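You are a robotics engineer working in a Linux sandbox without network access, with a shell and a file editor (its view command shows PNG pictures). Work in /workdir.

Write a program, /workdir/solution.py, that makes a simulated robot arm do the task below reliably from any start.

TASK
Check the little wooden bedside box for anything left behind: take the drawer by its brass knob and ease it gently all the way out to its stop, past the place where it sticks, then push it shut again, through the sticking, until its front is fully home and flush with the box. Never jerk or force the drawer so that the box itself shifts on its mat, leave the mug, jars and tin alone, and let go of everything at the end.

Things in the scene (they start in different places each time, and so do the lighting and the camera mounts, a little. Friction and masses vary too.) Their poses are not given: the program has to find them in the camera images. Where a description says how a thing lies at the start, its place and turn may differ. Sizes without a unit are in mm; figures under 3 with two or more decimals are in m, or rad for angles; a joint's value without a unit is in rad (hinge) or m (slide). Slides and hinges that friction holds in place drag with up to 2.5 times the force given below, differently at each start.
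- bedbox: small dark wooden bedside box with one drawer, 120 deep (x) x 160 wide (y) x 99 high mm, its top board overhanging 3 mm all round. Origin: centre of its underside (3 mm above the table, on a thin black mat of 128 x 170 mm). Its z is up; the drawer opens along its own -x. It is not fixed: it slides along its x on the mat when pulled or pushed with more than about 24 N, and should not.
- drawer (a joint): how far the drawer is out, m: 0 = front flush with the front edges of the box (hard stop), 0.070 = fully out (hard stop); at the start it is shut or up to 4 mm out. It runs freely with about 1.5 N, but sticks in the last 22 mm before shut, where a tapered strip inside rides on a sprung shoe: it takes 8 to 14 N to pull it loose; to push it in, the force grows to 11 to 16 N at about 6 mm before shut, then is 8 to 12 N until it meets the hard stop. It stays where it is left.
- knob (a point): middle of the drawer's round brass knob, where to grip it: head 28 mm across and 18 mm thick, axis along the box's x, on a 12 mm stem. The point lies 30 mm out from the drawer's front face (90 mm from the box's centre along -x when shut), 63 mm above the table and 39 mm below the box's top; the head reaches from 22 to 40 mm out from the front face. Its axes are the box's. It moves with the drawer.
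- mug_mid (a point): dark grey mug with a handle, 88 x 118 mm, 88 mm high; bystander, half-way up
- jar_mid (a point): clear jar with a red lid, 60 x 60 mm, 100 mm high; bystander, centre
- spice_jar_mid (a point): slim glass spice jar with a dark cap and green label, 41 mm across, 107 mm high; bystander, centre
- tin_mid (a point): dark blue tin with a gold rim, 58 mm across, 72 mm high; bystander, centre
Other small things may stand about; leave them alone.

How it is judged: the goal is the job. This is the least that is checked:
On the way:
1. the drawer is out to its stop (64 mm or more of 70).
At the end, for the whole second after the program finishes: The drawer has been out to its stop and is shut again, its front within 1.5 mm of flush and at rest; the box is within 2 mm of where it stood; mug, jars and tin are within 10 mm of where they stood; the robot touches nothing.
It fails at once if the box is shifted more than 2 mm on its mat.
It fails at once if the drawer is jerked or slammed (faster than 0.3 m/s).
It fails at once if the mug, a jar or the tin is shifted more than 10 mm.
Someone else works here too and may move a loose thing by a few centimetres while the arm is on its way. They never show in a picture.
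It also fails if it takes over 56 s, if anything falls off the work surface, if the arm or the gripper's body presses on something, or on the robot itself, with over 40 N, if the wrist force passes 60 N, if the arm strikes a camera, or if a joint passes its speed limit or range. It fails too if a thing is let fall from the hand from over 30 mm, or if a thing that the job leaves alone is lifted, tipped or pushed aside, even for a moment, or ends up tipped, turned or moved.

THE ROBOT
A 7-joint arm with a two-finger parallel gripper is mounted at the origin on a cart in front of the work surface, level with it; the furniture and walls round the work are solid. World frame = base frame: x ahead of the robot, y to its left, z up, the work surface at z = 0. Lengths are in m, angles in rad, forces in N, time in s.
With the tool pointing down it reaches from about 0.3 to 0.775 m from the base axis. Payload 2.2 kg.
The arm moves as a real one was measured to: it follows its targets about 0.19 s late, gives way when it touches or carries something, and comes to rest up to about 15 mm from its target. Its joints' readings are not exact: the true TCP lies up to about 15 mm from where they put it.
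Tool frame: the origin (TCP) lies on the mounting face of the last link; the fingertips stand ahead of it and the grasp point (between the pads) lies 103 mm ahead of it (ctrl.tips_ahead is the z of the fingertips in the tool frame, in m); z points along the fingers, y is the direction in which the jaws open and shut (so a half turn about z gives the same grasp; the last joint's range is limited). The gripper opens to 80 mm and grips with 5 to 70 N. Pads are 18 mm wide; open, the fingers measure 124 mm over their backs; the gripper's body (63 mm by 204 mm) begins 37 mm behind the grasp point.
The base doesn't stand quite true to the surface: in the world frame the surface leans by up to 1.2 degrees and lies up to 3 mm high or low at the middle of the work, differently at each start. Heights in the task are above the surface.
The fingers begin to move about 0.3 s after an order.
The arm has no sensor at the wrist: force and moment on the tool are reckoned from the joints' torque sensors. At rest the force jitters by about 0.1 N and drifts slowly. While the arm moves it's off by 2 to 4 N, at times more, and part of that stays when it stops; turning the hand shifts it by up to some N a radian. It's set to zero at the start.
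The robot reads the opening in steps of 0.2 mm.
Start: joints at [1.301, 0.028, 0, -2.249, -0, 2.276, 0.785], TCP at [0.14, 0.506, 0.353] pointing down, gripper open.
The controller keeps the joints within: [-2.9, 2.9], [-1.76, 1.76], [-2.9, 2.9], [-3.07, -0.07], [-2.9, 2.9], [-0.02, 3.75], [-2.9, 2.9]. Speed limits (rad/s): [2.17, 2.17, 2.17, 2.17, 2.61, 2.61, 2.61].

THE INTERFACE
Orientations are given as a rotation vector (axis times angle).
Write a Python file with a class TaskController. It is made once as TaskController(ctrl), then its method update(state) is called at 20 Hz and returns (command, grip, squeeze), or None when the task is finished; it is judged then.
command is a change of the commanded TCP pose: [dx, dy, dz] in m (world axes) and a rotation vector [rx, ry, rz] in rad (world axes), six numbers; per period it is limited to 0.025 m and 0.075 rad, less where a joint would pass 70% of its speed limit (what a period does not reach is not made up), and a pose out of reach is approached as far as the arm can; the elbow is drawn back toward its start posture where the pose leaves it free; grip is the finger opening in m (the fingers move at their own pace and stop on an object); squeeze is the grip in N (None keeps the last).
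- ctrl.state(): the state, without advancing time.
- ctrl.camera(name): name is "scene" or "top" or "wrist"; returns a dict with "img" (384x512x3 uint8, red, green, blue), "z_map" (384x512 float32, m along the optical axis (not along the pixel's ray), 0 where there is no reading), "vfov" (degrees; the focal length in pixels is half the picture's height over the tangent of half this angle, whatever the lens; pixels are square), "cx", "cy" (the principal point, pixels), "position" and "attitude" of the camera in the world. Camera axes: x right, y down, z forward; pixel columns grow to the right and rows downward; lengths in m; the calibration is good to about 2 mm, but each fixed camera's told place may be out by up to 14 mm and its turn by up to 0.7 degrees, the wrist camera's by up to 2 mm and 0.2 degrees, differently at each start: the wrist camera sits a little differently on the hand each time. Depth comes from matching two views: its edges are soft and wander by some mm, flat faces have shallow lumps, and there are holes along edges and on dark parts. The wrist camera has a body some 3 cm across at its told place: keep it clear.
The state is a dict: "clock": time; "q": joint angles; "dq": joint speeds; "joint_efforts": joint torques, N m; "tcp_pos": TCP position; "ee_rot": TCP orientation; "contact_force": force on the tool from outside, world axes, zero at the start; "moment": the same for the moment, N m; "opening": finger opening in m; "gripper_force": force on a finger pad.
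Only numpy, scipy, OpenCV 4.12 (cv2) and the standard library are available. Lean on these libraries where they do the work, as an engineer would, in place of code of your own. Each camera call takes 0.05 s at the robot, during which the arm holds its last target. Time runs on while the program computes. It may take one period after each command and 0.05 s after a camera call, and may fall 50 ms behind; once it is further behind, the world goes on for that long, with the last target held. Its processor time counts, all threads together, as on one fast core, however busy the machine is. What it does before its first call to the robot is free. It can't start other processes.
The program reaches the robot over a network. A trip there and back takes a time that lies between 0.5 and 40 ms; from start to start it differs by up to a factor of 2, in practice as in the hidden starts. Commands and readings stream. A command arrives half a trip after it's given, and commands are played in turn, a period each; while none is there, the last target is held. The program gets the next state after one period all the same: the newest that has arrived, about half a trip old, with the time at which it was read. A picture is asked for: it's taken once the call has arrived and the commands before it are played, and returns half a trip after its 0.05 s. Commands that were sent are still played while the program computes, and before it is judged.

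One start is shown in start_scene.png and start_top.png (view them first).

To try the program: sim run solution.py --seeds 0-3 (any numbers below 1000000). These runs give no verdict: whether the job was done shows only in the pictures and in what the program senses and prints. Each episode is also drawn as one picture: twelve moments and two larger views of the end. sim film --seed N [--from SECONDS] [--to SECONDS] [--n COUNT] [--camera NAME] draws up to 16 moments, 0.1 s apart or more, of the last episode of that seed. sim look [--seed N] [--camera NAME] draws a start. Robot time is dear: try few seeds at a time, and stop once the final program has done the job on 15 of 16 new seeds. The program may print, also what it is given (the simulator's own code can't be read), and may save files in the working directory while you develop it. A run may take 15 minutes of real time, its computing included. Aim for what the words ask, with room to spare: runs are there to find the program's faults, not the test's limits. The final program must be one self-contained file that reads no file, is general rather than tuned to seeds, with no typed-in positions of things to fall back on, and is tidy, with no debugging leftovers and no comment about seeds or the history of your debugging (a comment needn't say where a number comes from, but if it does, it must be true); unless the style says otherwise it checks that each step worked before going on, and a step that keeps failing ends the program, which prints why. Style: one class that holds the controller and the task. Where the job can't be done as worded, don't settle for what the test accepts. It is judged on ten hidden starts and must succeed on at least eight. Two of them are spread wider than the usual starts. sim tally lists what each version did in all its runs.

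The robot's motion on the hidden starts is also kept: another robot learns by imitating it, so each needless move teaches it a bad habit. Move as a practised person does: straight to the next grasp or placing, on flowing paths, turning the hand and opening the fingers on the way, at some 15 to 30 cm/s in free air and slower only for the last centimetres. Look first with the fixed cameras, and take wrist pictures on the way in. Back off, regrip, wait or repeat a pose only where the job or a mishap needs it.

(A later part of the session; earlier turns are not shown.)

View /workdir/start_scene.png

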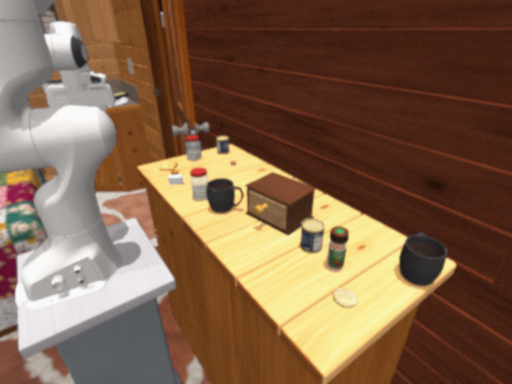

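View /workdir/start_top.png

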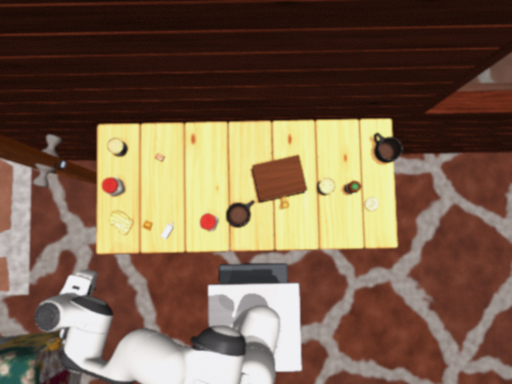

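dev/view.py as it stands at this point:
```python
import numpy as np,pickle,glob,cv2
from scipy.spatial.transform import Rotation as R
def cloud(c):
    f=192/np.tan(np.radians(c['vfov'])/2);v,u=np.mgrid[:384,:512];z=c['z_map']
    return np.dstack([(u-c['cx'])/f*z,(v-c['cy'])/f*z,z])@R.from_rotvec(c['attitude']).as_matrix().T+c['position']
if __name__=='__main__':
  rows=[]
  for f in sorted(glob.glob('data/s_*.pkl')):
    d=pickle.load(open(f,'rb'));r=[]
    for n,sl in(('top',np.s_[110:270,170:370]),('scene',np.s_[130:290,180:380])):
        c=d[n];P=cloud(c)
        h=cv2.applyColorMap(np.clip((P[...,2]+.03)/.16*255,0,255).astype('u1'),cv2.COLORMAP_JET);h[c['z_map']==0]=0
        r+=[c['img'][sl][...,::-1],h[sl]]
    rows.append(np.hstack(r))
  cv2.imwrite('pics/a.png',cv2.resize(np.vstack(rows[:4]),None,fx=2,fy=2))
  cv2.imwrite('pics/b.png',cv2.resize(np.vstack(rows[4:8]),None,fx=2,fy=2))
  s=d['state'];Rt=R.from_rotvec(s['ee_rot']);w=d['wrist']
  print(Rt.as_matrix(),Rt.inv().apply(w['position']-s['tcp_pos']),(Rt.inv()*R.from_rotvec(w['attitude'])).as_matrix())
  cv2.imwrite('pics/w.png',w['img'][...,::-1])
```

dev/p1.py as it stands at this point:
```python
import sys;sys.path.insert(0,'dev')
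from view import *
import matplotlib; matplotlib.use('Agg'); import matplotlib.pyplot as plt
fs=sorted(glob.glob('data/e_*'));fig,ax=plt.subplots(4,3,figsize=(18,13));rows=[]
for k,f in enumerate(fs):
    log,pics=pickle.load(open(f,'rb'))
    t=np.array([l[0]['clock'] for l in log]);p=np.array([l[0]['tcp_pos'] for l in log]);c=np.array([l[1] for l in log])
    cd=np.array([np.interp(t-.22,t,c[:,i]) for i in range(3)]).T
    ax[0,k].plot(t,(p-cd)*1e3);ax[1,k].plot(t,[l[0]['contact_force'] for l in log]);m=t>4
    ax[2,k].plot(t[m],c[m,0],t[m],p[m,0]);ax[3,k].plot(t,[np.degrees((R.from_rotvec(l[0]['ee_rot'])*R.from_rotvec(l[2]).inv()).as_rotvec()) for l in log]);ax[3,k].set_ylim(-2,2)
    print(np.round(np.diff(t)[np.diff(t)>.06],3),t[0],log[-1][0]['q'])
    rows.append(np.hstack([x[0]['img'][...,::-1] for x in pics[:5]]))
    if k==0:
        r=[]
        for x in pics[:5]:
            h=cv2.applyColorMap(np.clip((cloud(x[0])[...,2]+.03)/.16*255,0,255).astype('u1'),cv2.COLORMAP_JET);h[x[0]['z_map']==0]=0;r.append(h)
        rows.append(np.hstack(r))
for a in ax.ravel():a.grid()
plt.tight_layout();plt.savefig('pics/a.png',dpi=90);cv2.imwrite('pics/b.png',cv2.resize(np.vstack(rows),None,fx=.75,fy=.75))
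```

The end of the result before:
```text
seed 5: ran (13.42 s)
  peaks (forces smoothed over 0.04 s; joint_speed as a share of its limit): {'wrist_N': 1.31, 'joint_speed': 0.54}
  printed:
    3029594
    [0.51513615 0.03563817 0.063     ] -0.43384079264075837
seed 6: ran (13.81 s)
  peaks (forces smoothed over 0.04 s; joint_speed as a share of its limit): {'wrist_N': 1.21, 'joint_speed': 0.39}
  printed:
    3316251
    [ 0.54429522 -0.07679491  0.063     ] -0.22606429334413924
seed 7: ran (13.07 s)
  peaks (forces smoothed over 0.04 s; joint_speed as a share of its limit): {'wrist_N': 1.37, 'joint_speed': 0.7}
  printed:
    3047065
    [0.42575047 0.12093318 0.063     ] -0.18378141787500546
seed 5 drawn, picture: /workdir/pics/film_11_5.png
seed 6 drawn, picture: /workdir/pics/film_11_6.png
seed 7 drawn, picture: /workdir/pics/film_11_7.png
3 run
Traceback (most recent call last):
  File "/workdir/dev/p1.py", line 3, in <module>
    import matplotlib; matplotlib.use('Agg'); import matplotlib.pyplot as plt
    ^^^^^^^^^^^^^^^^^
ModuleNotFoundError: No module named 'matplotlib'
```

```bash
cd /workdir; cat > dev/plot.py <<'E'
import numpy as np,cv2
def plot(x,Y,title='',W=600,H=300,lim=None):
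    Y=np.array(Y,float).reshape(len(x),-1);x=np.array(x);im=np.full((H,W,3),255,'u1');lo,hi=lim or (Y.min(),Y.max()+1e-9)
    fx=lambda v:50+(v-x.min())/np.ptp(x)*(W-60);fy=lambda v:H-20-(v-lo)/(hi-lo)*(H-40)
    def ticks(a,b):
        s=10**np.floor(np.log10((b-a)/5));s*=[k for k in(1,2,5,10) if (b-a)/s/k<13][0];return np.arange(np.ceil(a/s)*s,b,s)
    for v in ticks(lo,hi): cv2.line(im,(50,int(fy(v))),(W,int(fy(v))),(215,)*3);cv2.putText(im,'%g'%round(v,4),(2,int(fy(v))+4),0,.4,0)
    for v in ticks(x.min(),x.max()): cv2.line(im,(int(fx(v)),20),(int(fx(v)),H-20),(215,)*3);cv2.putText(im,'%g'%round(v,4),(int(fx(v))-8,H-5),0,.4,0)
    for y,c in zip(Y.T,[(0,0,220),(0,160,0),(220,0,0),(0,0,0)]): cv2.polylines(im,[np.c_[fx(x),fy(y)].astype('i4')],False,c,1,cv2.LINE_AA)
    cv2.putText(im,title,(60,14),0,.5,0);return im
E
cat > dev/p1.py <<'E'
import sys;sys.path.insert(0,'dev')
from view import *
from plot import plot
fs=sorted(glob.glob('data/e_*'));rows=[];cols=[]
for k,f in enumerate(fs):
    log,pics=pickle.load(open(f,'rb'))
    t=np.array([l[0]['clock'] for l in log]);p=np.array([l[0]['tcp_pos'] for l in log]);c=np.array([l[1] for l in log])
    cd=np.array([np.interp(t-.22,t,c[:,i]) for i in range(3)]).T;m=t>4.5
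    cols.append(np.vstack([plot(t,(p-cd)*1e3,'err mm'),plot(t,[l[0]['contact_force'] for l in log],'F'),plot(t[m],np.c_[c[m,0],p[m,0]],'x'),plot(t,[np.degrees((R.from_rotvec(l[0]['ee_rot'])*R.from_rotvec(l[2]).inv()).as_rotvec()) for l in log],'rot',lim=(-3,3))]))
    print(np.round(np.diff(t)[np.diff(t)>.06],3),t[0],log[-1][0]['q'],min(l[0]['q'][3] for l in log))
    rows.append(np.hstack([x[0]['img'][...,::-1] for x in pics[:5]]))
    if k==0:
        r=[]
        for x in pics[:5]:
            h=cv2.applyColorMap(np.clip((cloud(x[0])[...,2]+.03)/.16*255,0,255).astype('u1'),cv2.COLORMAP_JET);h[x[0]['z_map']==0]=0;r.append(h)
        rows.append(np.hstack(r))
cv2.imwrite('pics/a.png',np.hstack(cols));cv2.imwrite('pics/b.png',cv2.resize(np.vstack(rows),None,fx=.75,fy=.75))
E
python3 dev/p1.py
```

View /workdir/pics/a.png

View /workdir/pics/b.png

View /workdir/pics/film_11_7.png

```text
[0.108 0.117 0.117 0.117 0.117 0.117] 0.0 [ 0.17778281  0.27106592 -0.18903522 -2.45300135 -1.40976586  2.99200405
  2.59075213] -2.7726770051346294
[0.108 0.117 0.117 0.125 0.117 0.117] 0.0 [-0.92905733  0.33017818  1.08151863 -2.631971   -1.79424624  2.73435875
  2.7325495 ] -2.907664416569571
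[0.108 0.117 0.117 0.108 0.117 0.117] 0.0 [ 0.04850772  0.34503829 -0.1686681  -2.55034636  0.00437201  3.33170356
  0.91074978] -2.9087210309642813
```

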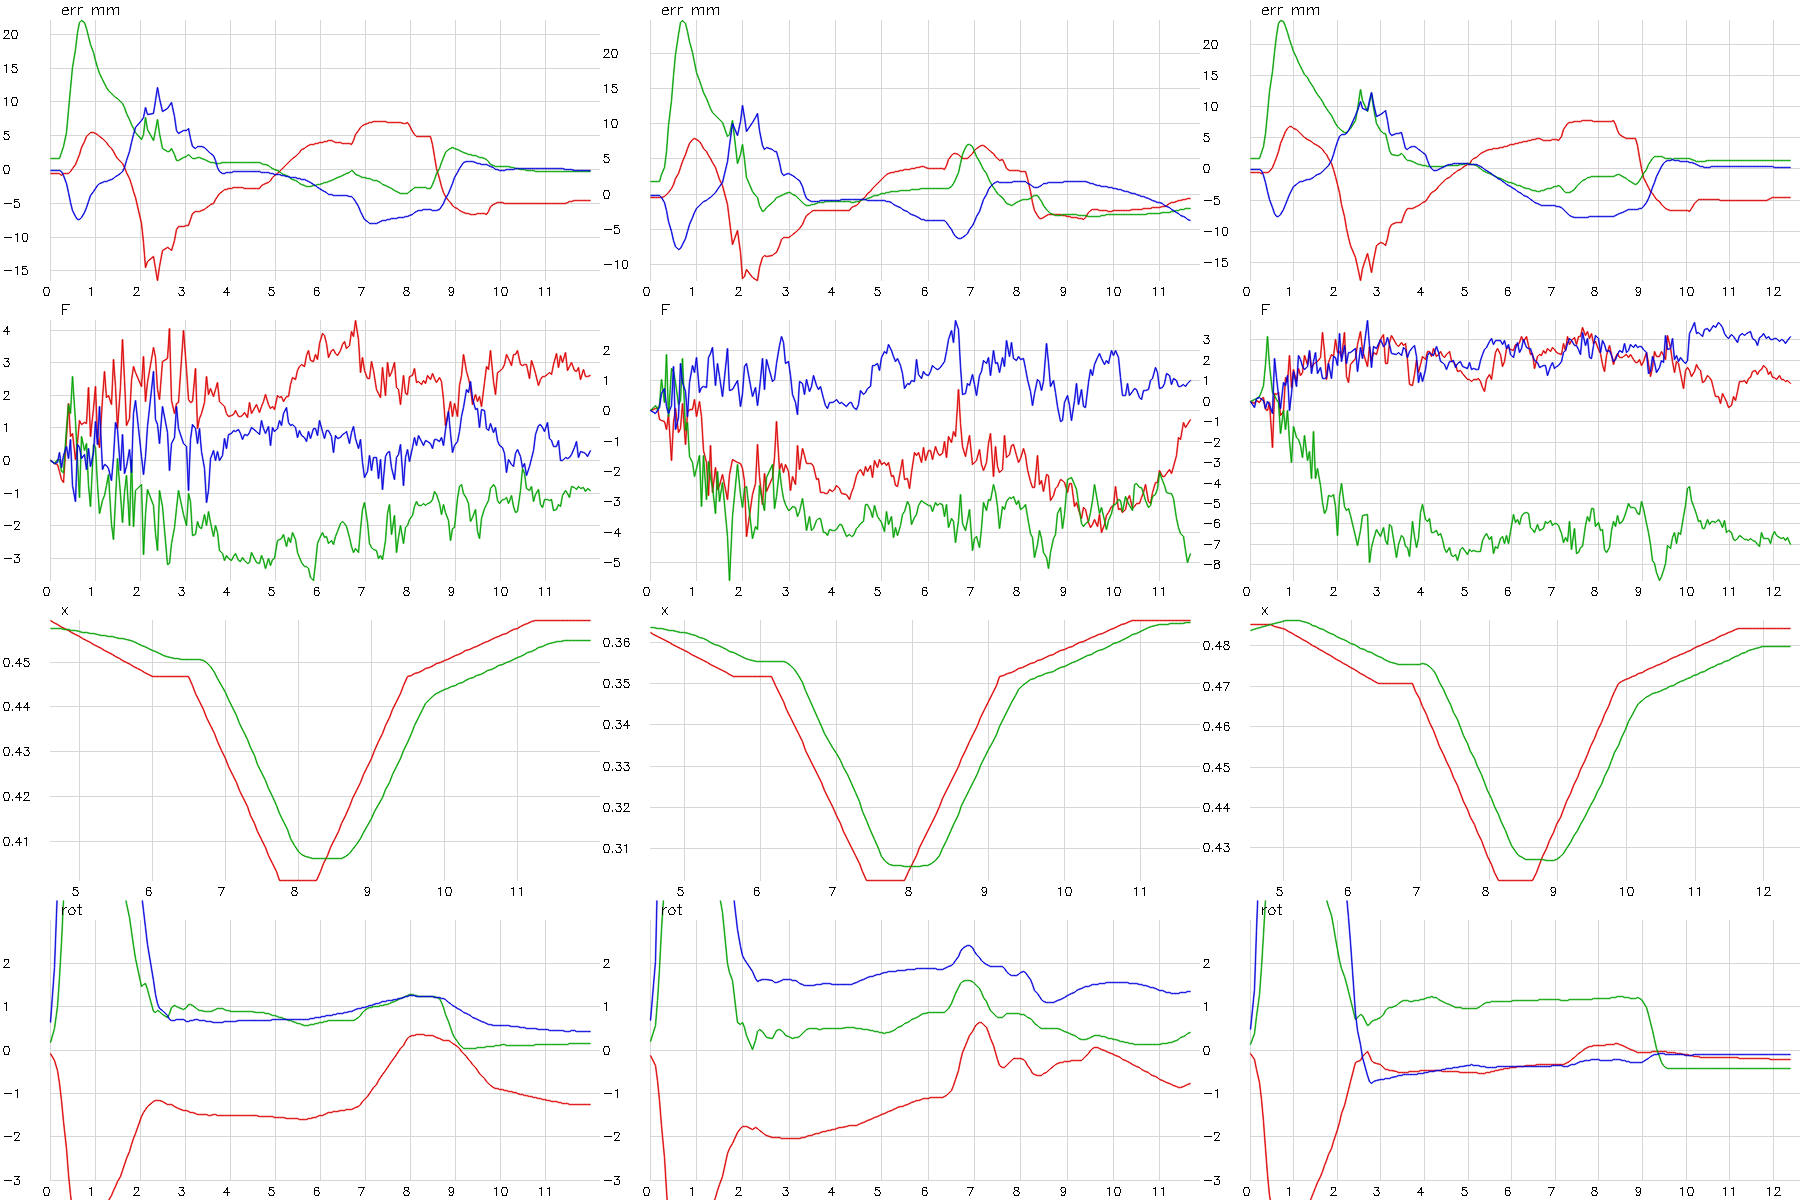

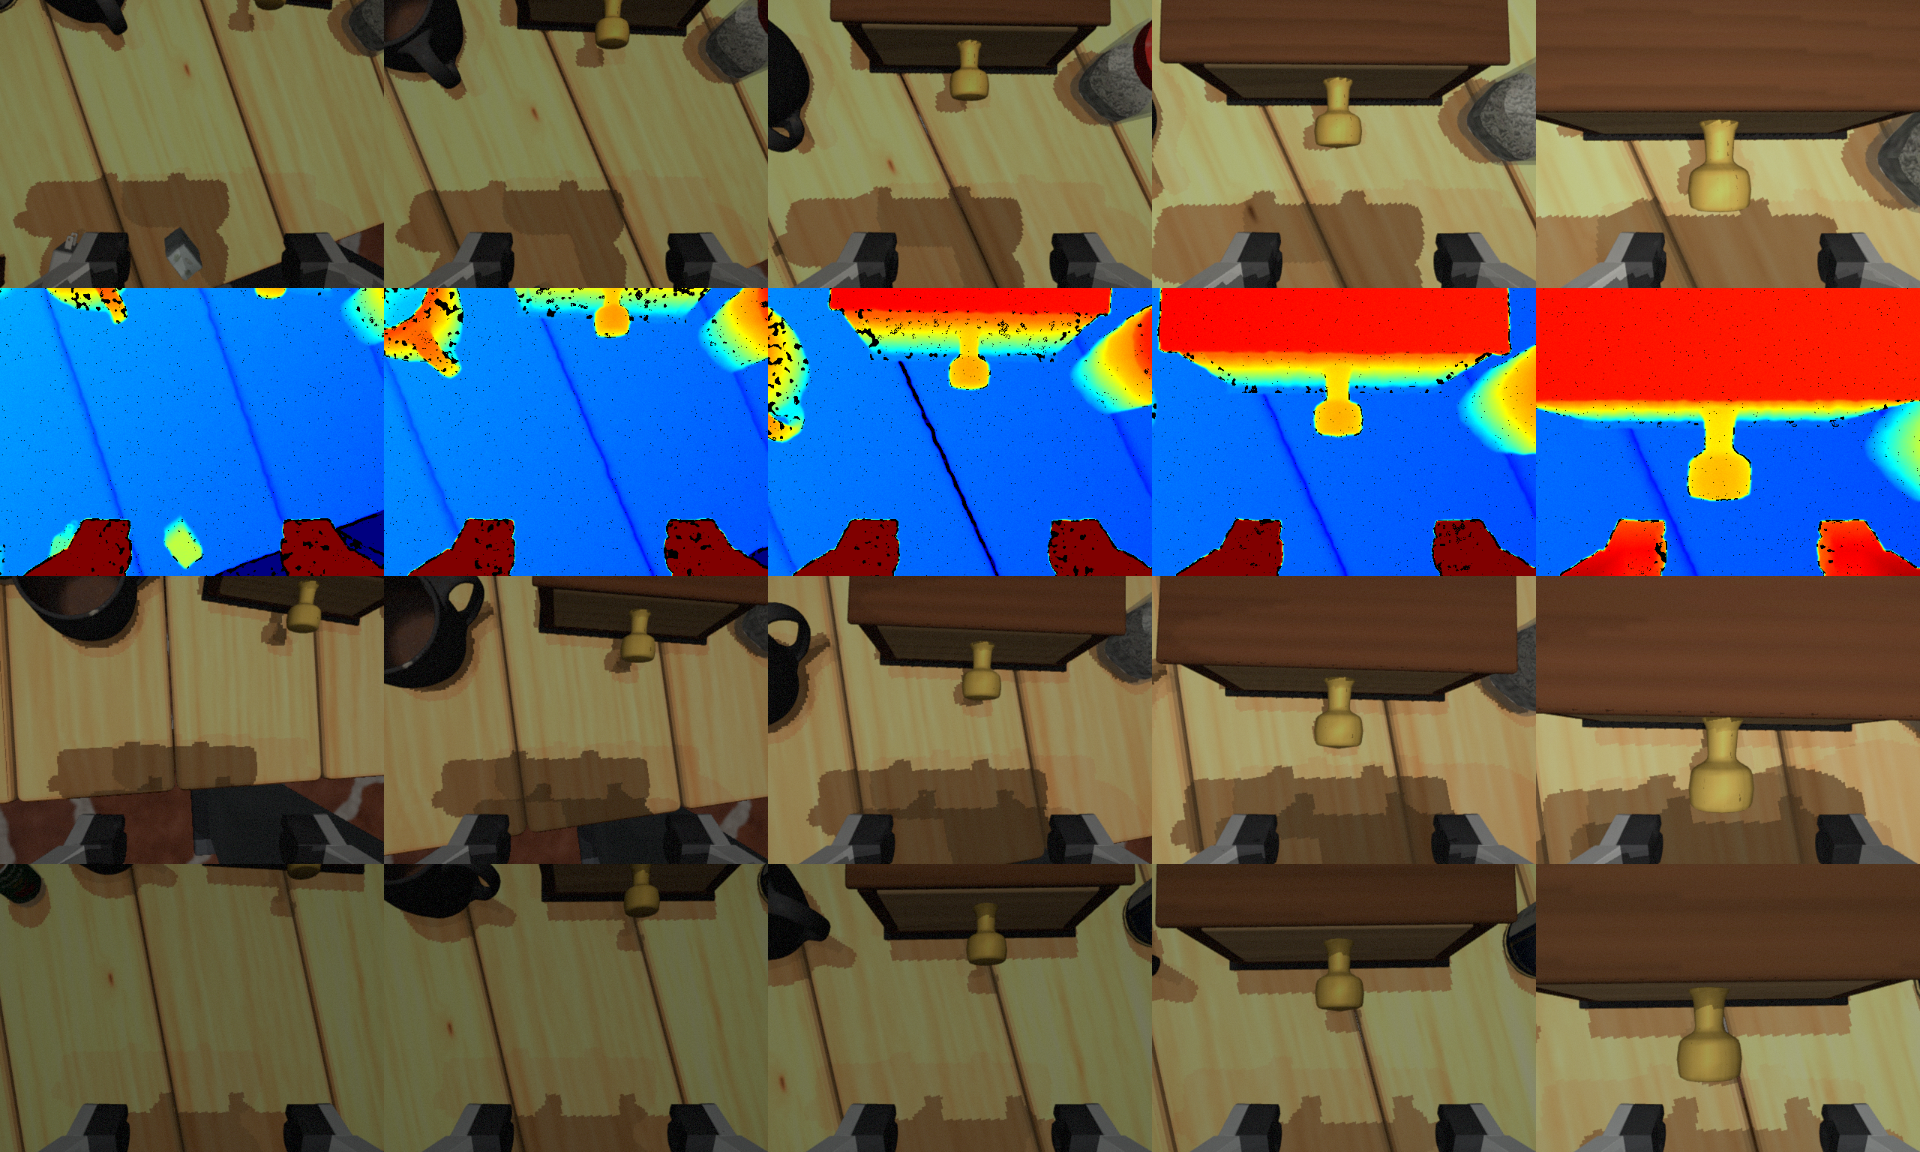

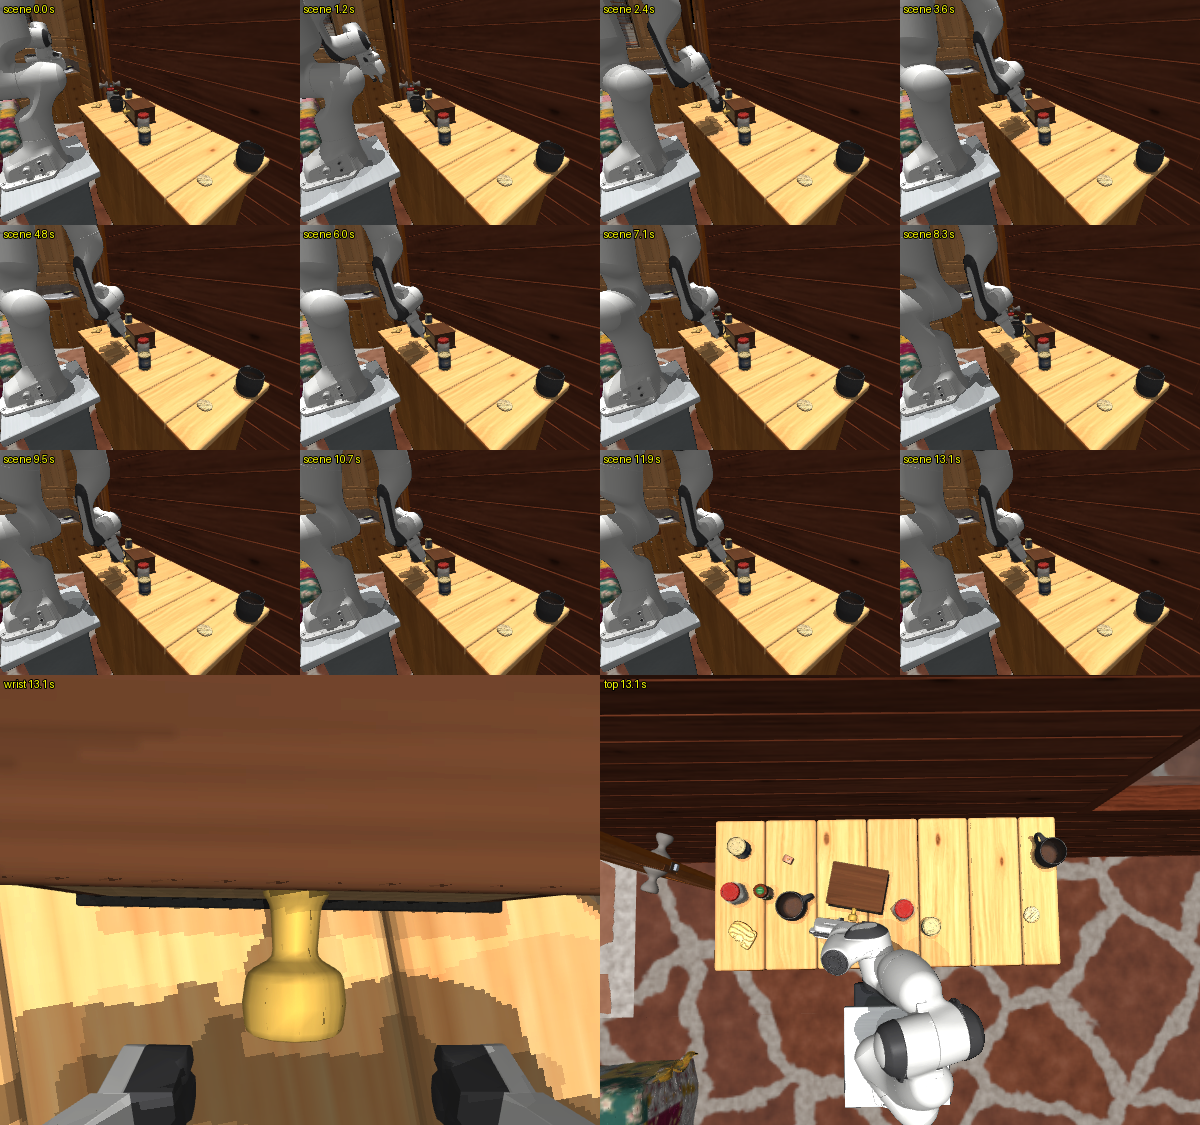

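```bash
cd /workdir; cat > solution.py <<'E'
"""Ease the bedside box's drawer out to its stop by the knob, then push it home.

The box is found from above and measured again by the wrist camera on the way in.
The knob is pinched from above, and the drawer is moved under a force limit.

The "box frame" has the box's axes (x into the box, z up); its origin is the knob
point of the shut drawer.
"""
import cv2
import numpy as np
from scipy import ndimage
from scipy.interpolate import BPoly
from scipy.spatial.transform import Rotation

DT = 0.05

# The box, m
TOP_SIZE = np.array([0.126, 0.166])
TOP_HEIGHT = 0.102           # above the table
TOP_ABOVE_KNOB = 0.039
KNOB_TO_CENTRE = 0.090
KNOB_TO_EDGE = 0.027         # to the front edge of the top board
KNOB_TO_FACE = 0.010         # to the outer face of the knob's head
KNOB_DIAMETER = 0.028
STROKE = 0.070
STICKY = 0.022

# The hand and arm
GRASP_POINT = np.array([0.0, 0.0, 0.103])
BODY_HALF = np.array([0.0315, 0.102])
BODY_BEHIND = 0.037
GRIP_OFFSET = np.array([-0.001, 0.0, 0.003])   # a little high, to clear the top board
OPEN = 0.056
SQUEEZE = 50.0
LAG = 0.25                   # s, from giving a target to reading it back
CRUISE = 0.28                # m/s
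ACCELERATION = 0.7           # m/s^2

# Limits on the force along the drawer, N; the box slides at about 24
STICK_FORCE = 20.0
OUT_FORCE = 9.0
HOME_FORCE = 16.0


class StepFailed(Exception):
    """A step of the job did not work; the message says why."""


class TaskController:
    def __init__(self, ctrl):
        self.ctrl = ctrl
        self.read(ctrl.state())
        self.sent_tcp, self.sent_rot = self.state["tcp_pos"], self.rot
        self.target, self.target_rot = self.pos, self.rot
        self.trim, self.trim_rot = np.zeros(3), np.zeros(3)
        self.trail = []                      # (time, target, target_rot) of past commands
        self.grip = self.state["opening"]
        self.force_zero = np.zeros(3)
        self.origin = self.axes = None       # the box frame
        self.ajar = 0.002                    # how far out the drawer is seen to be
        self.tilt = None                     # the hand's orientation in the box frame
        self.steps = self.job()

    def update(self, state):
        self.read(state)
        return next(self.steps, None)

    # ------------------------------------------------------------------ the job

    def job(self):
        try:
            self.find_box()
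            yield from self.take_knob()
            yield from self.pull_out()
            yield from self.push_home()
        except StepFailed as why:
            print(f"Stopped: {why}")
        yield from self.let_go()

    def take_knob(self):
        self.grip = OPEN
        start = self.target
        goal = self.grasp_pose()[0]
        above = goal + self.axes.apply([-0.01, 0.0, 0.22])
        via = (start + above) / 2
        via[:2] *= np.hypot(*start[:2]) / np.hypot(*via[:2])
        yield from self.travel([start, via, above, goal], self.grasp_pose, [0.11, 0.045])
        for _ in range(40):
            goal, rot = self.grasp_pose()
            if np.linalg.norm(goal - self.pos) < 0.002:
                break
            yield self.track(goal, rot)
        self.grip = 0.0
        forces = []
        for _ in range(40):
            if self.state["opening"] > KNOB_DIAMETER + 0.012:
                forces.append(self.state["contact_force"])
                yield self.track(goal, rot)
            else:
                yield self.command(goal, rot)
            if self.state["gripper_force"] > 0.6 * SQUEEZE:
                break
        self.force_zero = np.mean(forces[-6:], axis=0)
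        if not self.holding():
            raise StepFailed("the fingers did not close on the knob")

    def pull_out(self):
        self.home = self.depth() + self.ajar
        recent = []
        for _ in range(240):
            out = self.home - self.depth()
            pull = self.force()[0]
            recent = recent[-4:] + [(out, pull)]
            if out > STROKE - 0.005 and out - recent[0][0] < 0.0004 and min(f for _, f in recent[-3:]) > OUT_FORCE - 2:
                return
            limit = np.interp(out, [STICKY + 0.01, STROKE - 0.015], [STICK_FORCE, OUT_FORCE + 3])
            speed = np.interp(out, [self.ajar + 0.001, self.ajar + 0.003, STICKY - 0.005, STICKY + 0.005, STROKE - 0.025, STROKE - 0.008], [0.03, 0.015, 0.015, 0.045, 0.045, 0.015])
            if not STICKY < out < STROKE - 0.008 or pull > 8:
                speed = min(speed, 0.002 * (limit - pull))
            yield self.slide(-speed)
        raise StepFailed("out")

    def push_home(self):
        print('travel', self.home - self.depth())
        self.home = self.depth() + STROKE
        recent = []
        for _ in range(240):
            out = self.home - self.depth()
            push = -self.force()[0]
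            recent = recent[-5:] + [(out, push)]
            if out < 0.002 and recent[0][0] - out < 0.0003 and min(f for _, f in recent[-3:]) > HOME_FORCE - 1:
                return
            limit = np.interp(out, [0.001, 0.003], [HOME_FORCE + 1, STICK_FORCE + 1])
            speed = np.interp(out, [0.008, STICKY + 0.01], [0.02, 0.05])
            yield self.slide(min(speed, 0.0025 * (limit - push)))
        raise StepFailed("in")

    def let_go(self):
        self.grip = OPEN
        start, rest = self.target, self.pos
        for k in range(30):
            yield self.command(start + min(1, (k + 1) / 6) * (rest - start), self.target_rot)
            if self.state["opening"] > KNOB_DIAMETER + 0.012:
                break
        end = rest + self.axes.apply([-0.03, 0, 0.09])
        yield from self.travel([self.target, end], lambda: (end, self.target_rot), [])
        for _ in range(4):
            yield self.command(self.target, self.target_rot)
        self.measure_box()

    def holding(self):
        return abs(self.state["opening"] - KNOB_DIAMETER) < 0.004

    def grasp_pose(self):
        offset = GRIP_OFFSET - [self.ajar, 0.0, 0.0]
        return self.origin + self.axes.apply(offset), self.axes * self.tilt

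    # ------------------------------------------------------------------- motion

    def read(self, state):
        self.state = state
        self.rot = Rotation.from_rotvec(state["ee_rot"])
        self.pos = state["tcp_pos"] + self.rot.apply(GRASP_POINT)

    def force(self):
        """Force on the hand since it closed on the knob, in the box's axes."""
        return self.axes.inv().apply(self.state["contact_force"] - self.force_zero)

    def depth(self):
        return self.in_box_frame(self.pos)[0]

    def in_box_frame(self, points):
        return (points - self.origin) @ self.axes.as_matrix()

    def command(self, target, rot):
        """The order that sends the grasp point to a pose."""
        self.target, self.target_rot = target, rot
        self.trail = self.trail[-12:] + [(self.state["clock"], target, rot)]
        rot = Rotation.from_rotvec(self.trim_rot) * rot
        tcp = target + self.trim - rot.apply(GRASP_POINT)
        move = self.capped(tcp - self.sent_tcp, 0.02)
        turn = self.capped((rot * self.sent_rot.inv()).as_rotvec(), 0.06)
        self.sent_tcp = self.sent_tcp + move
        self.sent_rot = Rotation.from_rotvec(turn) * self.sent_rot
        return np.r_[move, turn], self.grip, SQUEEZE

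    def track(self, target, rot):
        """Like command, but also trims away the arm's standing error in free air."""
        times, targets, rots = zip(*self.trail)
        then = self.state["clock"] - LAG
        due = np.array([np.interp(then, times, axis) for axis in np.transpose(targets)])
        due_rot = rots[np.argmin(np.abs(np.array(times) - then))]
        self.trim = self.capped(self.trim + 2.0 * DT * (due - self.pos), 0.02)
        self.trim_rot = self.capped(
            self.trim_rot + 1.2 * DT * (due_rot * self.rot.inv()).as_rotvec(), 0.04)
        return self.command(target, rot)

    def travel(self, controls, goal_pose, looks):
        path = BPoly(np.array(controls)[:, None], [0, 1])(np.linspace(0, 1, 200))
        arc = np.r_[0, np.cumsum(np.linalg.norm(np.diff(path, axis=0), axis=1))]
        start_rot, end_rot = self.target_rot, goal_pose()[1]
        shift = np.zeros(3)
        done = speed = 0.0
        while done < arc[-1]:
            speed = min(CRUISE, speed + ACCELERATION * DT, 0.025 + 2.0 * (arc[-1] - done))
            done += speed * DT
            left = max(arc[-1] - done, 0.0)
            goal, goal_rot = goal_pose()
            share = min(1.0, 2.5 * speed * DT / max(left, 1e-6))
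            shift += share * (goal - path[-1] - shift)
            end_rot = self.between(end_rot, goal_rot, share)
            point = shift + [np.interp(done, arc, axis) for axis in path.T]
            rot = self.between(start_rot, end_rot, np.sin(np.pi / 2 * min(1.0, done / arc[-1] / 0.85)))
            yield self.track(point, rot) if left < 0.07 else self.command(point, rot)
            if looks and left < looks[0]:
                looks = looks[1:]
                self.measure_box()

    def slide(self, speed):
        """Move along the drawer's axis, giving way to sideways and vertical force."""
        force = self.force()
        velocity = 0.0015 * (force - np.clip(force, -2.0, 2.0))
        velocity[0] = speed
        return self.command(self.target + self.axes.apply(velocity) * DT, self.target_rot)

    @staticmethod
    def capped(vector, length):
        return vector * min(1.0, length / max(np.linalg.norm(vector), 1e-12))

    @staticmethod
    def between(first, second, share):
        return Rotation.from_rotvec(share * (second * first.inv()).as_rotvec()) * first

    # --------------------------------------------------------------- perception

    def scan(self, name, stride):
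        """A camera's place, its pixels' rays and their world points (NaN in holes)."""
        shot = self.ctrl.camera(name)
        height, width = shot["z_map"].shape
        focal = height / 2 / np.tan(np.radians(shot["vfov"]) / 2)
        row, col = np.mgrid[:height:stride, :width:stride]
        rays = np.dstack([(col - shot["cx"]) / focal, (row - shot["cy"]) / focal, np.ones(row.shape)])
        rays = rays @ Rotation.from_rotvec(shot["attitude"]).as_matrix().T
        depth = cv2.medianBlur(shot["z_map"], 3)[::stride, ::stride]
        depth = np.where(depth > 0, depth, np.nan)
        return shot["position"], rays, shot["position"] + rays * depth[..., None]

    @staticmethod
    def fit_plane(points, tolerances):
        """A point and the upward normal of the near-level plane that most points lie in."""
        points = points[::1 + len(points) // 3000]
        design = np.c_[points[:, :2], np.ones(len(points))]
        fit = np.array([0.0, 0.0, np.median(points[:, 2])])
        for tolerance in tolerances:
            near = np.abs(design @ fit - points[:, 2]) < tolerance
            fit = np.linalg.lstsq(design[near], points[near, 2], rcond=None)[0]
        normal = np.r_[-fit[:2], 1.0]
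        return np.array([0.0, 0.0, fit[2]]), normal / np.linalg.norm(normal)

    @staticmethod
    def patches(mask, width, least):
        """A mask's connected patches, largest first, without parts thinner than width."""
        mask = cv2.morphologyEx(mask.astype(np.uint8), cv2.MORPH_OPEN, np.ones((width, width), np.uint8))
        labels = ndimage.label(mask)[0]
        sizes = np.bincount(labels.ravel())[1:]
        return [labels == k + 1 for k in np.argsort(-sizes) if sizes[k] >= least]

    @staticmethod
    def frame(inward, up):
        return Rotation.align_vectors([up, inward], [[0, 0, 1], [1, 0, 0]], [np.inf, 1])[0]

    def find_box(self):
        """From above: the top board by its height and size, the front by its knob."""
        points = self.scan("top", 1)[2]
        ahead = (points[..., 0] > 0.28) & (np.hypot(points[..., 0], points[..., 1]) < 0.9)
        table, up = self.fit_plane(points[ahead & (np.abs(points[..., 2]) < 0.04)], [0.02, 0.01, 0.006])
        height = (points - table) @ up
        best = 0.025
        for patch in self.patches(ahead & (np.abs(height - TOP_HEIGHT) < 0.015), 7, 600):
            centre, size, angle = cv2.minAreaRect(points[patch][:, :2].astype(np.float32))
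            misfit = np.abs(np.sort(size) - TOP_SIZE).max()
            if misfit < best:
                best = misfit
                yaw = np.radians(angle + (90 if size[0] > size[1] else 0))
                inward = np.array([np.cos(yaw), np.sin(yaw), 0.0])
                self.axes = self.frame(inward * np.sign(inward[:2] @ centre), up)
                top = np.r_[centre, np.median(points[patch][:, 2])]
                self.origin = top - self.axes.apply([KNOB_TO_CENTRE, 0.0, TOP_ABOVE_KNOB])
        self.tilt = Rotation.from_euler("xy", [180, -8], degrees=True)

    def measure_box(self):
        """From the wrist: the top board's plane and front edge, and the knob before it."""
        eye, rays, points = self.scan("wrist", 2)
        x, y, z = np.moveaxis(self.in_box_frame(points), 2, 0)
        near = (np.abs(x - KNOB_TO_CENTRE) < 0.11) & (np.abs(y) < 0.13) & (np.abs(z - TOP_ABOVE_KNOB) < 0.03)
        if near.sum() < 1000:
            return False
        top, up = self.fit_plane(points[near], [0.006, 0.003, 0.0015])
        boards = self.patches(near & (np.abs((points - top) @ up) < 0.004), 5, 1000)
        if not boards:
            return False
        cols = np.flatnonzero(boards[0].any(axis=0))
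        cols = cols[len(cols) // 8:-len(cols) // 8]
        rows = len(rays) - 1 - np.argmax(boards[0][::-1, cols], axis=0)
        edge_rays = rays[rows, cols]
        edge = eye + edge_rays * ((top - eye) @ up / (edge_rays @ up))[:, None]
        along, on_edge = cv2.fitLine(np.float32(edge * 1000), cv2.DIST_HUBER, 0.5, 0.01, 0.001).reshape(2, 3)
        inward = np.cross(along, up)
        axes = self.frame(inward * np.sign(inward @ self.axes.apply([1, 0, 0])), up)
        origin = on_edge / 1000 - axes.apply([KNOB_TO_EDGE, 0.0, TOP_ABOVE_KNOB])

        x, y, z = np.moveaxis((points - origin) @ axes.as_matrix(), 2, 0)
        heads = self.patches((x < 0.008) & (x > -0.09) & (np.abs(y) < 0.05) & (z > 0) & (z < 0.02), 3, 60)
        if not heads:
            return False
        right, left = np.percentile(y[heads[0]], [2, 98])
        self.axes, self.origin = axes, origin + axes.apply([0.0, (left + right) / 2, 0.0])
        self.ajar = -np.percentile(x[heads[0]], 1) - KNOB_TO_FACE
        self.width = left - right
        return True
E
cat > dev/tail.py <<'E'


import pickle as _pk, time as _tm
class _Ctrl:
    def __init__(s,c): s.c=c; s.pics=[]; s.tips_ahead=c.tips_ahead; s.n=0
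    def state(s): return s.c.state()
    def camera(s,n):
        r=s.c.camera(n); s.pics.append((n,s.n,r)); return r
_Base=TaskController
class TaskController(_Base):
    def __init__(s,c):
        s._log=[]; s._ph=None; super().__init__(_Ctrl(c))
    def measure_box(s,*a):
        r=super().measure_box(*a)
        print('  look t=%.2f'%s.state['clock'],r,(s.origin*1e3).round(1),s.axes.as_euler('xyz',degrees=True).round(1),'ajar %.1f'%(s.ajar*1e3),'hand',(s.in_box_frame(s.pos)*1e3).round(0))
        return r
    def update(s,st):
        r=super().update(st); s.ctrl.n+=1
        g=s.steps;names=[]
        while g is not None and g.gi_frame is not None: names.append(g.gi_code.co_name); g=g.gi_yieldfrom
        ph=([n for n in names if n in('take_knob','pull_out','push_home','let_go')] or ['end'])[-1]
        if s.origin is None: return r
        s._log.append(dict(st=st,ph=ph,pos=s.pos,tgt=s.target+s.trim,F=s.force(),o=s.origin,A=s.axes.as_matrix()))
        if ph!=s._ph:
            print('%-9s t=%.2f'%(ph,st['clock']),'pos',(s.in_box_frame(s.pos)*1e3).round(1),'F',s.force().round(1),'open %.1f'%(st['opening']*1e3),'tilt',(s.axes.inv()*s.rot*Rotation.from_euler('x',np.pi)).as_euler('xyz',degrees=True).round(1), s.origin.round(3) if s._ph is None else '')
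            if EXTRA and s._ph and ph!='end': s.ctrl.camera('wrist')
            s._ph=ph
        if r is None:
            s.ctrl.camera('top'); s.ctrl.camera('scene')
            n='data/r_%d.pkl'%int(s.ctrl.pics[-2][2]['position'][0]*1e7); print(n)
            _pk.dump((s._log,s.ctrl.pics),open(n,'wb'))
        return r
E
cat > dev/run.sh <<'E'
cd /workdir; (cat solution.py; echo "EXTRA=${2:-0}"; cat dev/tail.py $3) > dev/t.py; sim run dev/t.py --seeds $1 | tee dev/last.txt
E
cat > dev/p2.py <<'E'
import sys,re;sys.path.insert(0,'dev')
from view import *
from plot import plot
fs=re.findall(r'data/r_\d+.pkl',open('dev/last.txt').read());rows=[];im=[]
if len(sys.argv)>1: fs=[fs[int(k)] for k in sys.argv[1:]]
for f in fs:
    log,pics=pickle.load(open(f,'rb'));i=[l['ph'] for l in log].index('pull_out');o,A=log[i]['o'],log[i]['A'];log=log[i-30:]
    t=np.array([l['st']['clock'] for l in log]);p=(np.array([l['pos'] for l in log])-o)@A*1e3;c=(np.array([l['tgt'] for l in log])-o)@A*1e3;F=np.array([l['F'] for l in log]);m=np.array([l['ph'] in('pull_out','push_home') for l in log])
    rows.append(np.hstack([plot(t,np.c_[c[:,0],p[:,0]],'x '+f,W=480),plot(t,np.c_[c[:,1],p[:,1],c[:,2],p[:,2]],'cy y cz z',W=480,lim=(-15,20)),plot(t,F,'F',W=480),plot(p[m,0],F[m,0],'F(x)',W=480)]))
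    im.append(np.hstack(([x[2]['img'][...,::-1] for x in pics if x[0]=='wrist']+[np.zeros((384,512,3),'u1')]*6)[:6]))
cv2.imwrite('pics/a.png',np.vstack(rows));cv2.imwrite('pics/b.png',cv2.resize(np.vstack(im),None,fx=.62,fy=.62))
E
bash dev/run.sh 5-7 1; python3 dev/p2.py
```

View /workdir/pics/a.png

View /workdir/pics/b.png

```text
seed 5: ran (10.07 s)
  peaks (forces smoothed over 0.04 s; joint_speed as a share of its limit): {'wrist_N': 20.71, 'joint_speed': 0.71}
  printed:
    take_knob t=0.00 pos [-534.8  284.9  190.6] F [0. 0. 0.] open 80.6 tilt [-0.5  1.2 98.1] [0.516 0.035 0.048]
      look t=2.41 True [5.124e+02 4.000e-01 5.900e+00] [82.5  4.9 65.2] ajar 52.0 hand [ 54. 196. -47.]
      look t=2.83 True [527.1  34.3  67.9] [  0.5  -0.9 -23.9] ajar -0.0 hand [-30.  -3.  64.]
    Stopped: the fingers did not close on the knob
    let_go    t=6.34 pos [-10.7   3.9  17.3] F [-0.3  0.7  0.7] open 18.4 tilt [-2.5 -9.3 -1.4] 
      look t=8.56 True [528.1  34.1  69.6] [  0.7  -1.2 -24.1] ajar -0.9 hand [-48.  10. 118.]
    end       t=8.56 pos [-48.5   9.5 118.4] F [-0.4  1.6 -1.4] open 56.1 tilt [-2.  -8.9 -1.2] 
    data/r_3029594.pkl
seed 6: ran (16.98 s)
  peaks (forces smoothed over 0.04 s; joint_speed as a share of its limit): {'wrist_N': 16.45, 'joint_speed': 0.29}
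  printed:
    take_knob t=0.00 pos [-525.9  478.6  173.5] F [0. 0. 0.] open 80.6 tilt [-0.7 -0.1 87.2] [ 0.546 -0.077  0.071]
      look t=2.76 True [557.8 -73.9  72.3] [ -0.8  -1.7 -13.3] ajar 0.2 hand [-63.  53. 139.]
      look t=3.17 True [555.6 -72.9  71.8] [ -0.7  -0.1 -12.8] ajar -0.2 hand [-23.   8.  78.]
    pull_out  t=6.69 pos [-1.1  2.2  3.4] F [-0.4  2.4 -0.4] open 26.5 tilt [ 0.1 -8.1  0.1] 
    travel 0.06954480059671386
    push_home t=9.70 pos [-70.9   4.5   3.9] F [ 8.6 -0.9 -4.7] open 26.5 tilt [ 0.3 -8.7  0.1] 
    let_go    t=13.57 pos [0.2 1.8 3.6] F [-15.3  -2.2   3.1] open 26.5 tilt [ 0.1 -6.4 -0.3] 
      look t=15.48 True [555.5 -73.9  71.9] [ -0.8  -0.3 -12.9] ajar -1.5 hand [-33.   2.  95.]
    end       t=15.48 pos [-33.1   2.2  94.7] F [ 1.  -0.2  0.2] open 56.1 tilt [ 0.3 -8.3  0. ] 
    data/r_3316251.pkl
seed 7: ran (15.41 s)
  peaks (forces smoothed over 0.04 s; joint_speed as a share of its limit): {'wrist_N': 17.27, 'joint_speed': 0.31}
  printed:
    take_knob t=0.00 pos [-348.9  329.2  184.5] F [0. 0. 0.] open 80.6 tilt [ 0.7  1.4 84.9] [0.428 0.123 0.063]
      look t=1.96 True [431.6 124.5  72.7] [  0.8  -1.7 -10. ] ajar -0.5 hand [-41.  55. 137.]
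      look t=2.42 True [428.8 125.1  71.2] [  0.9  -1.4 -10.1] ajar 0.2 hand [-11.   7.  72.]
    pull_out  t=3.99 pos [0.4 1.4 1. ] F [-2.3 -0.2  2.2] open 26.5 tilt [-0.2 -7.9  0.1] 
    travel 0.07086609483053997
    push_home t=7.37 pos [-70.2   3.4   1.7] F [ 7.3  3.2 -7.5] open 26.5 tilt [-0.5 -8.7  0.3] 
    let_go    t=11.98 pos [2.2 1.1 1.2] F [-15.3  -1.4   3.7] open 26.5 tilt [-0.3 -6.3  0.2] 
      look t=13.90 True [429.1 125.1  71.8] [  0.8  -1.5 -10.2] ajar -0.5 hand [-33.   1.  94.]
    end       t=13.90 pos [-33.1   1.2  94.4] F [ 0.2  0.2 -0. ] open 56.1 tilt [ 0.7 -8.1  0.2] 
    data/r_3047065.pkl
seed 5 drawn, picture: /workdir/pics/film_14_5.png
seed 6 drawn, picture: /workdir/pics/film_14_6.png
seed 7 drawn, picture: /workdir/pics/film_14_7.png
3 run
Traceback (most recent call last):
  File "/workdir/dev/p2.py", line 7, in <module>
    log,pics=pickle.load(open(f,'rb'));i=[l['ph'] for l in log].index('pull_out');o,A=log[i]['o'],log[i]['A'];log=log[i-30:]
                                         ~~~~~~~~~~~~~~~~~~~~~~~~~~~~^^^^^^^^^^^^
ValueError: 'pull_out' is not in list
```

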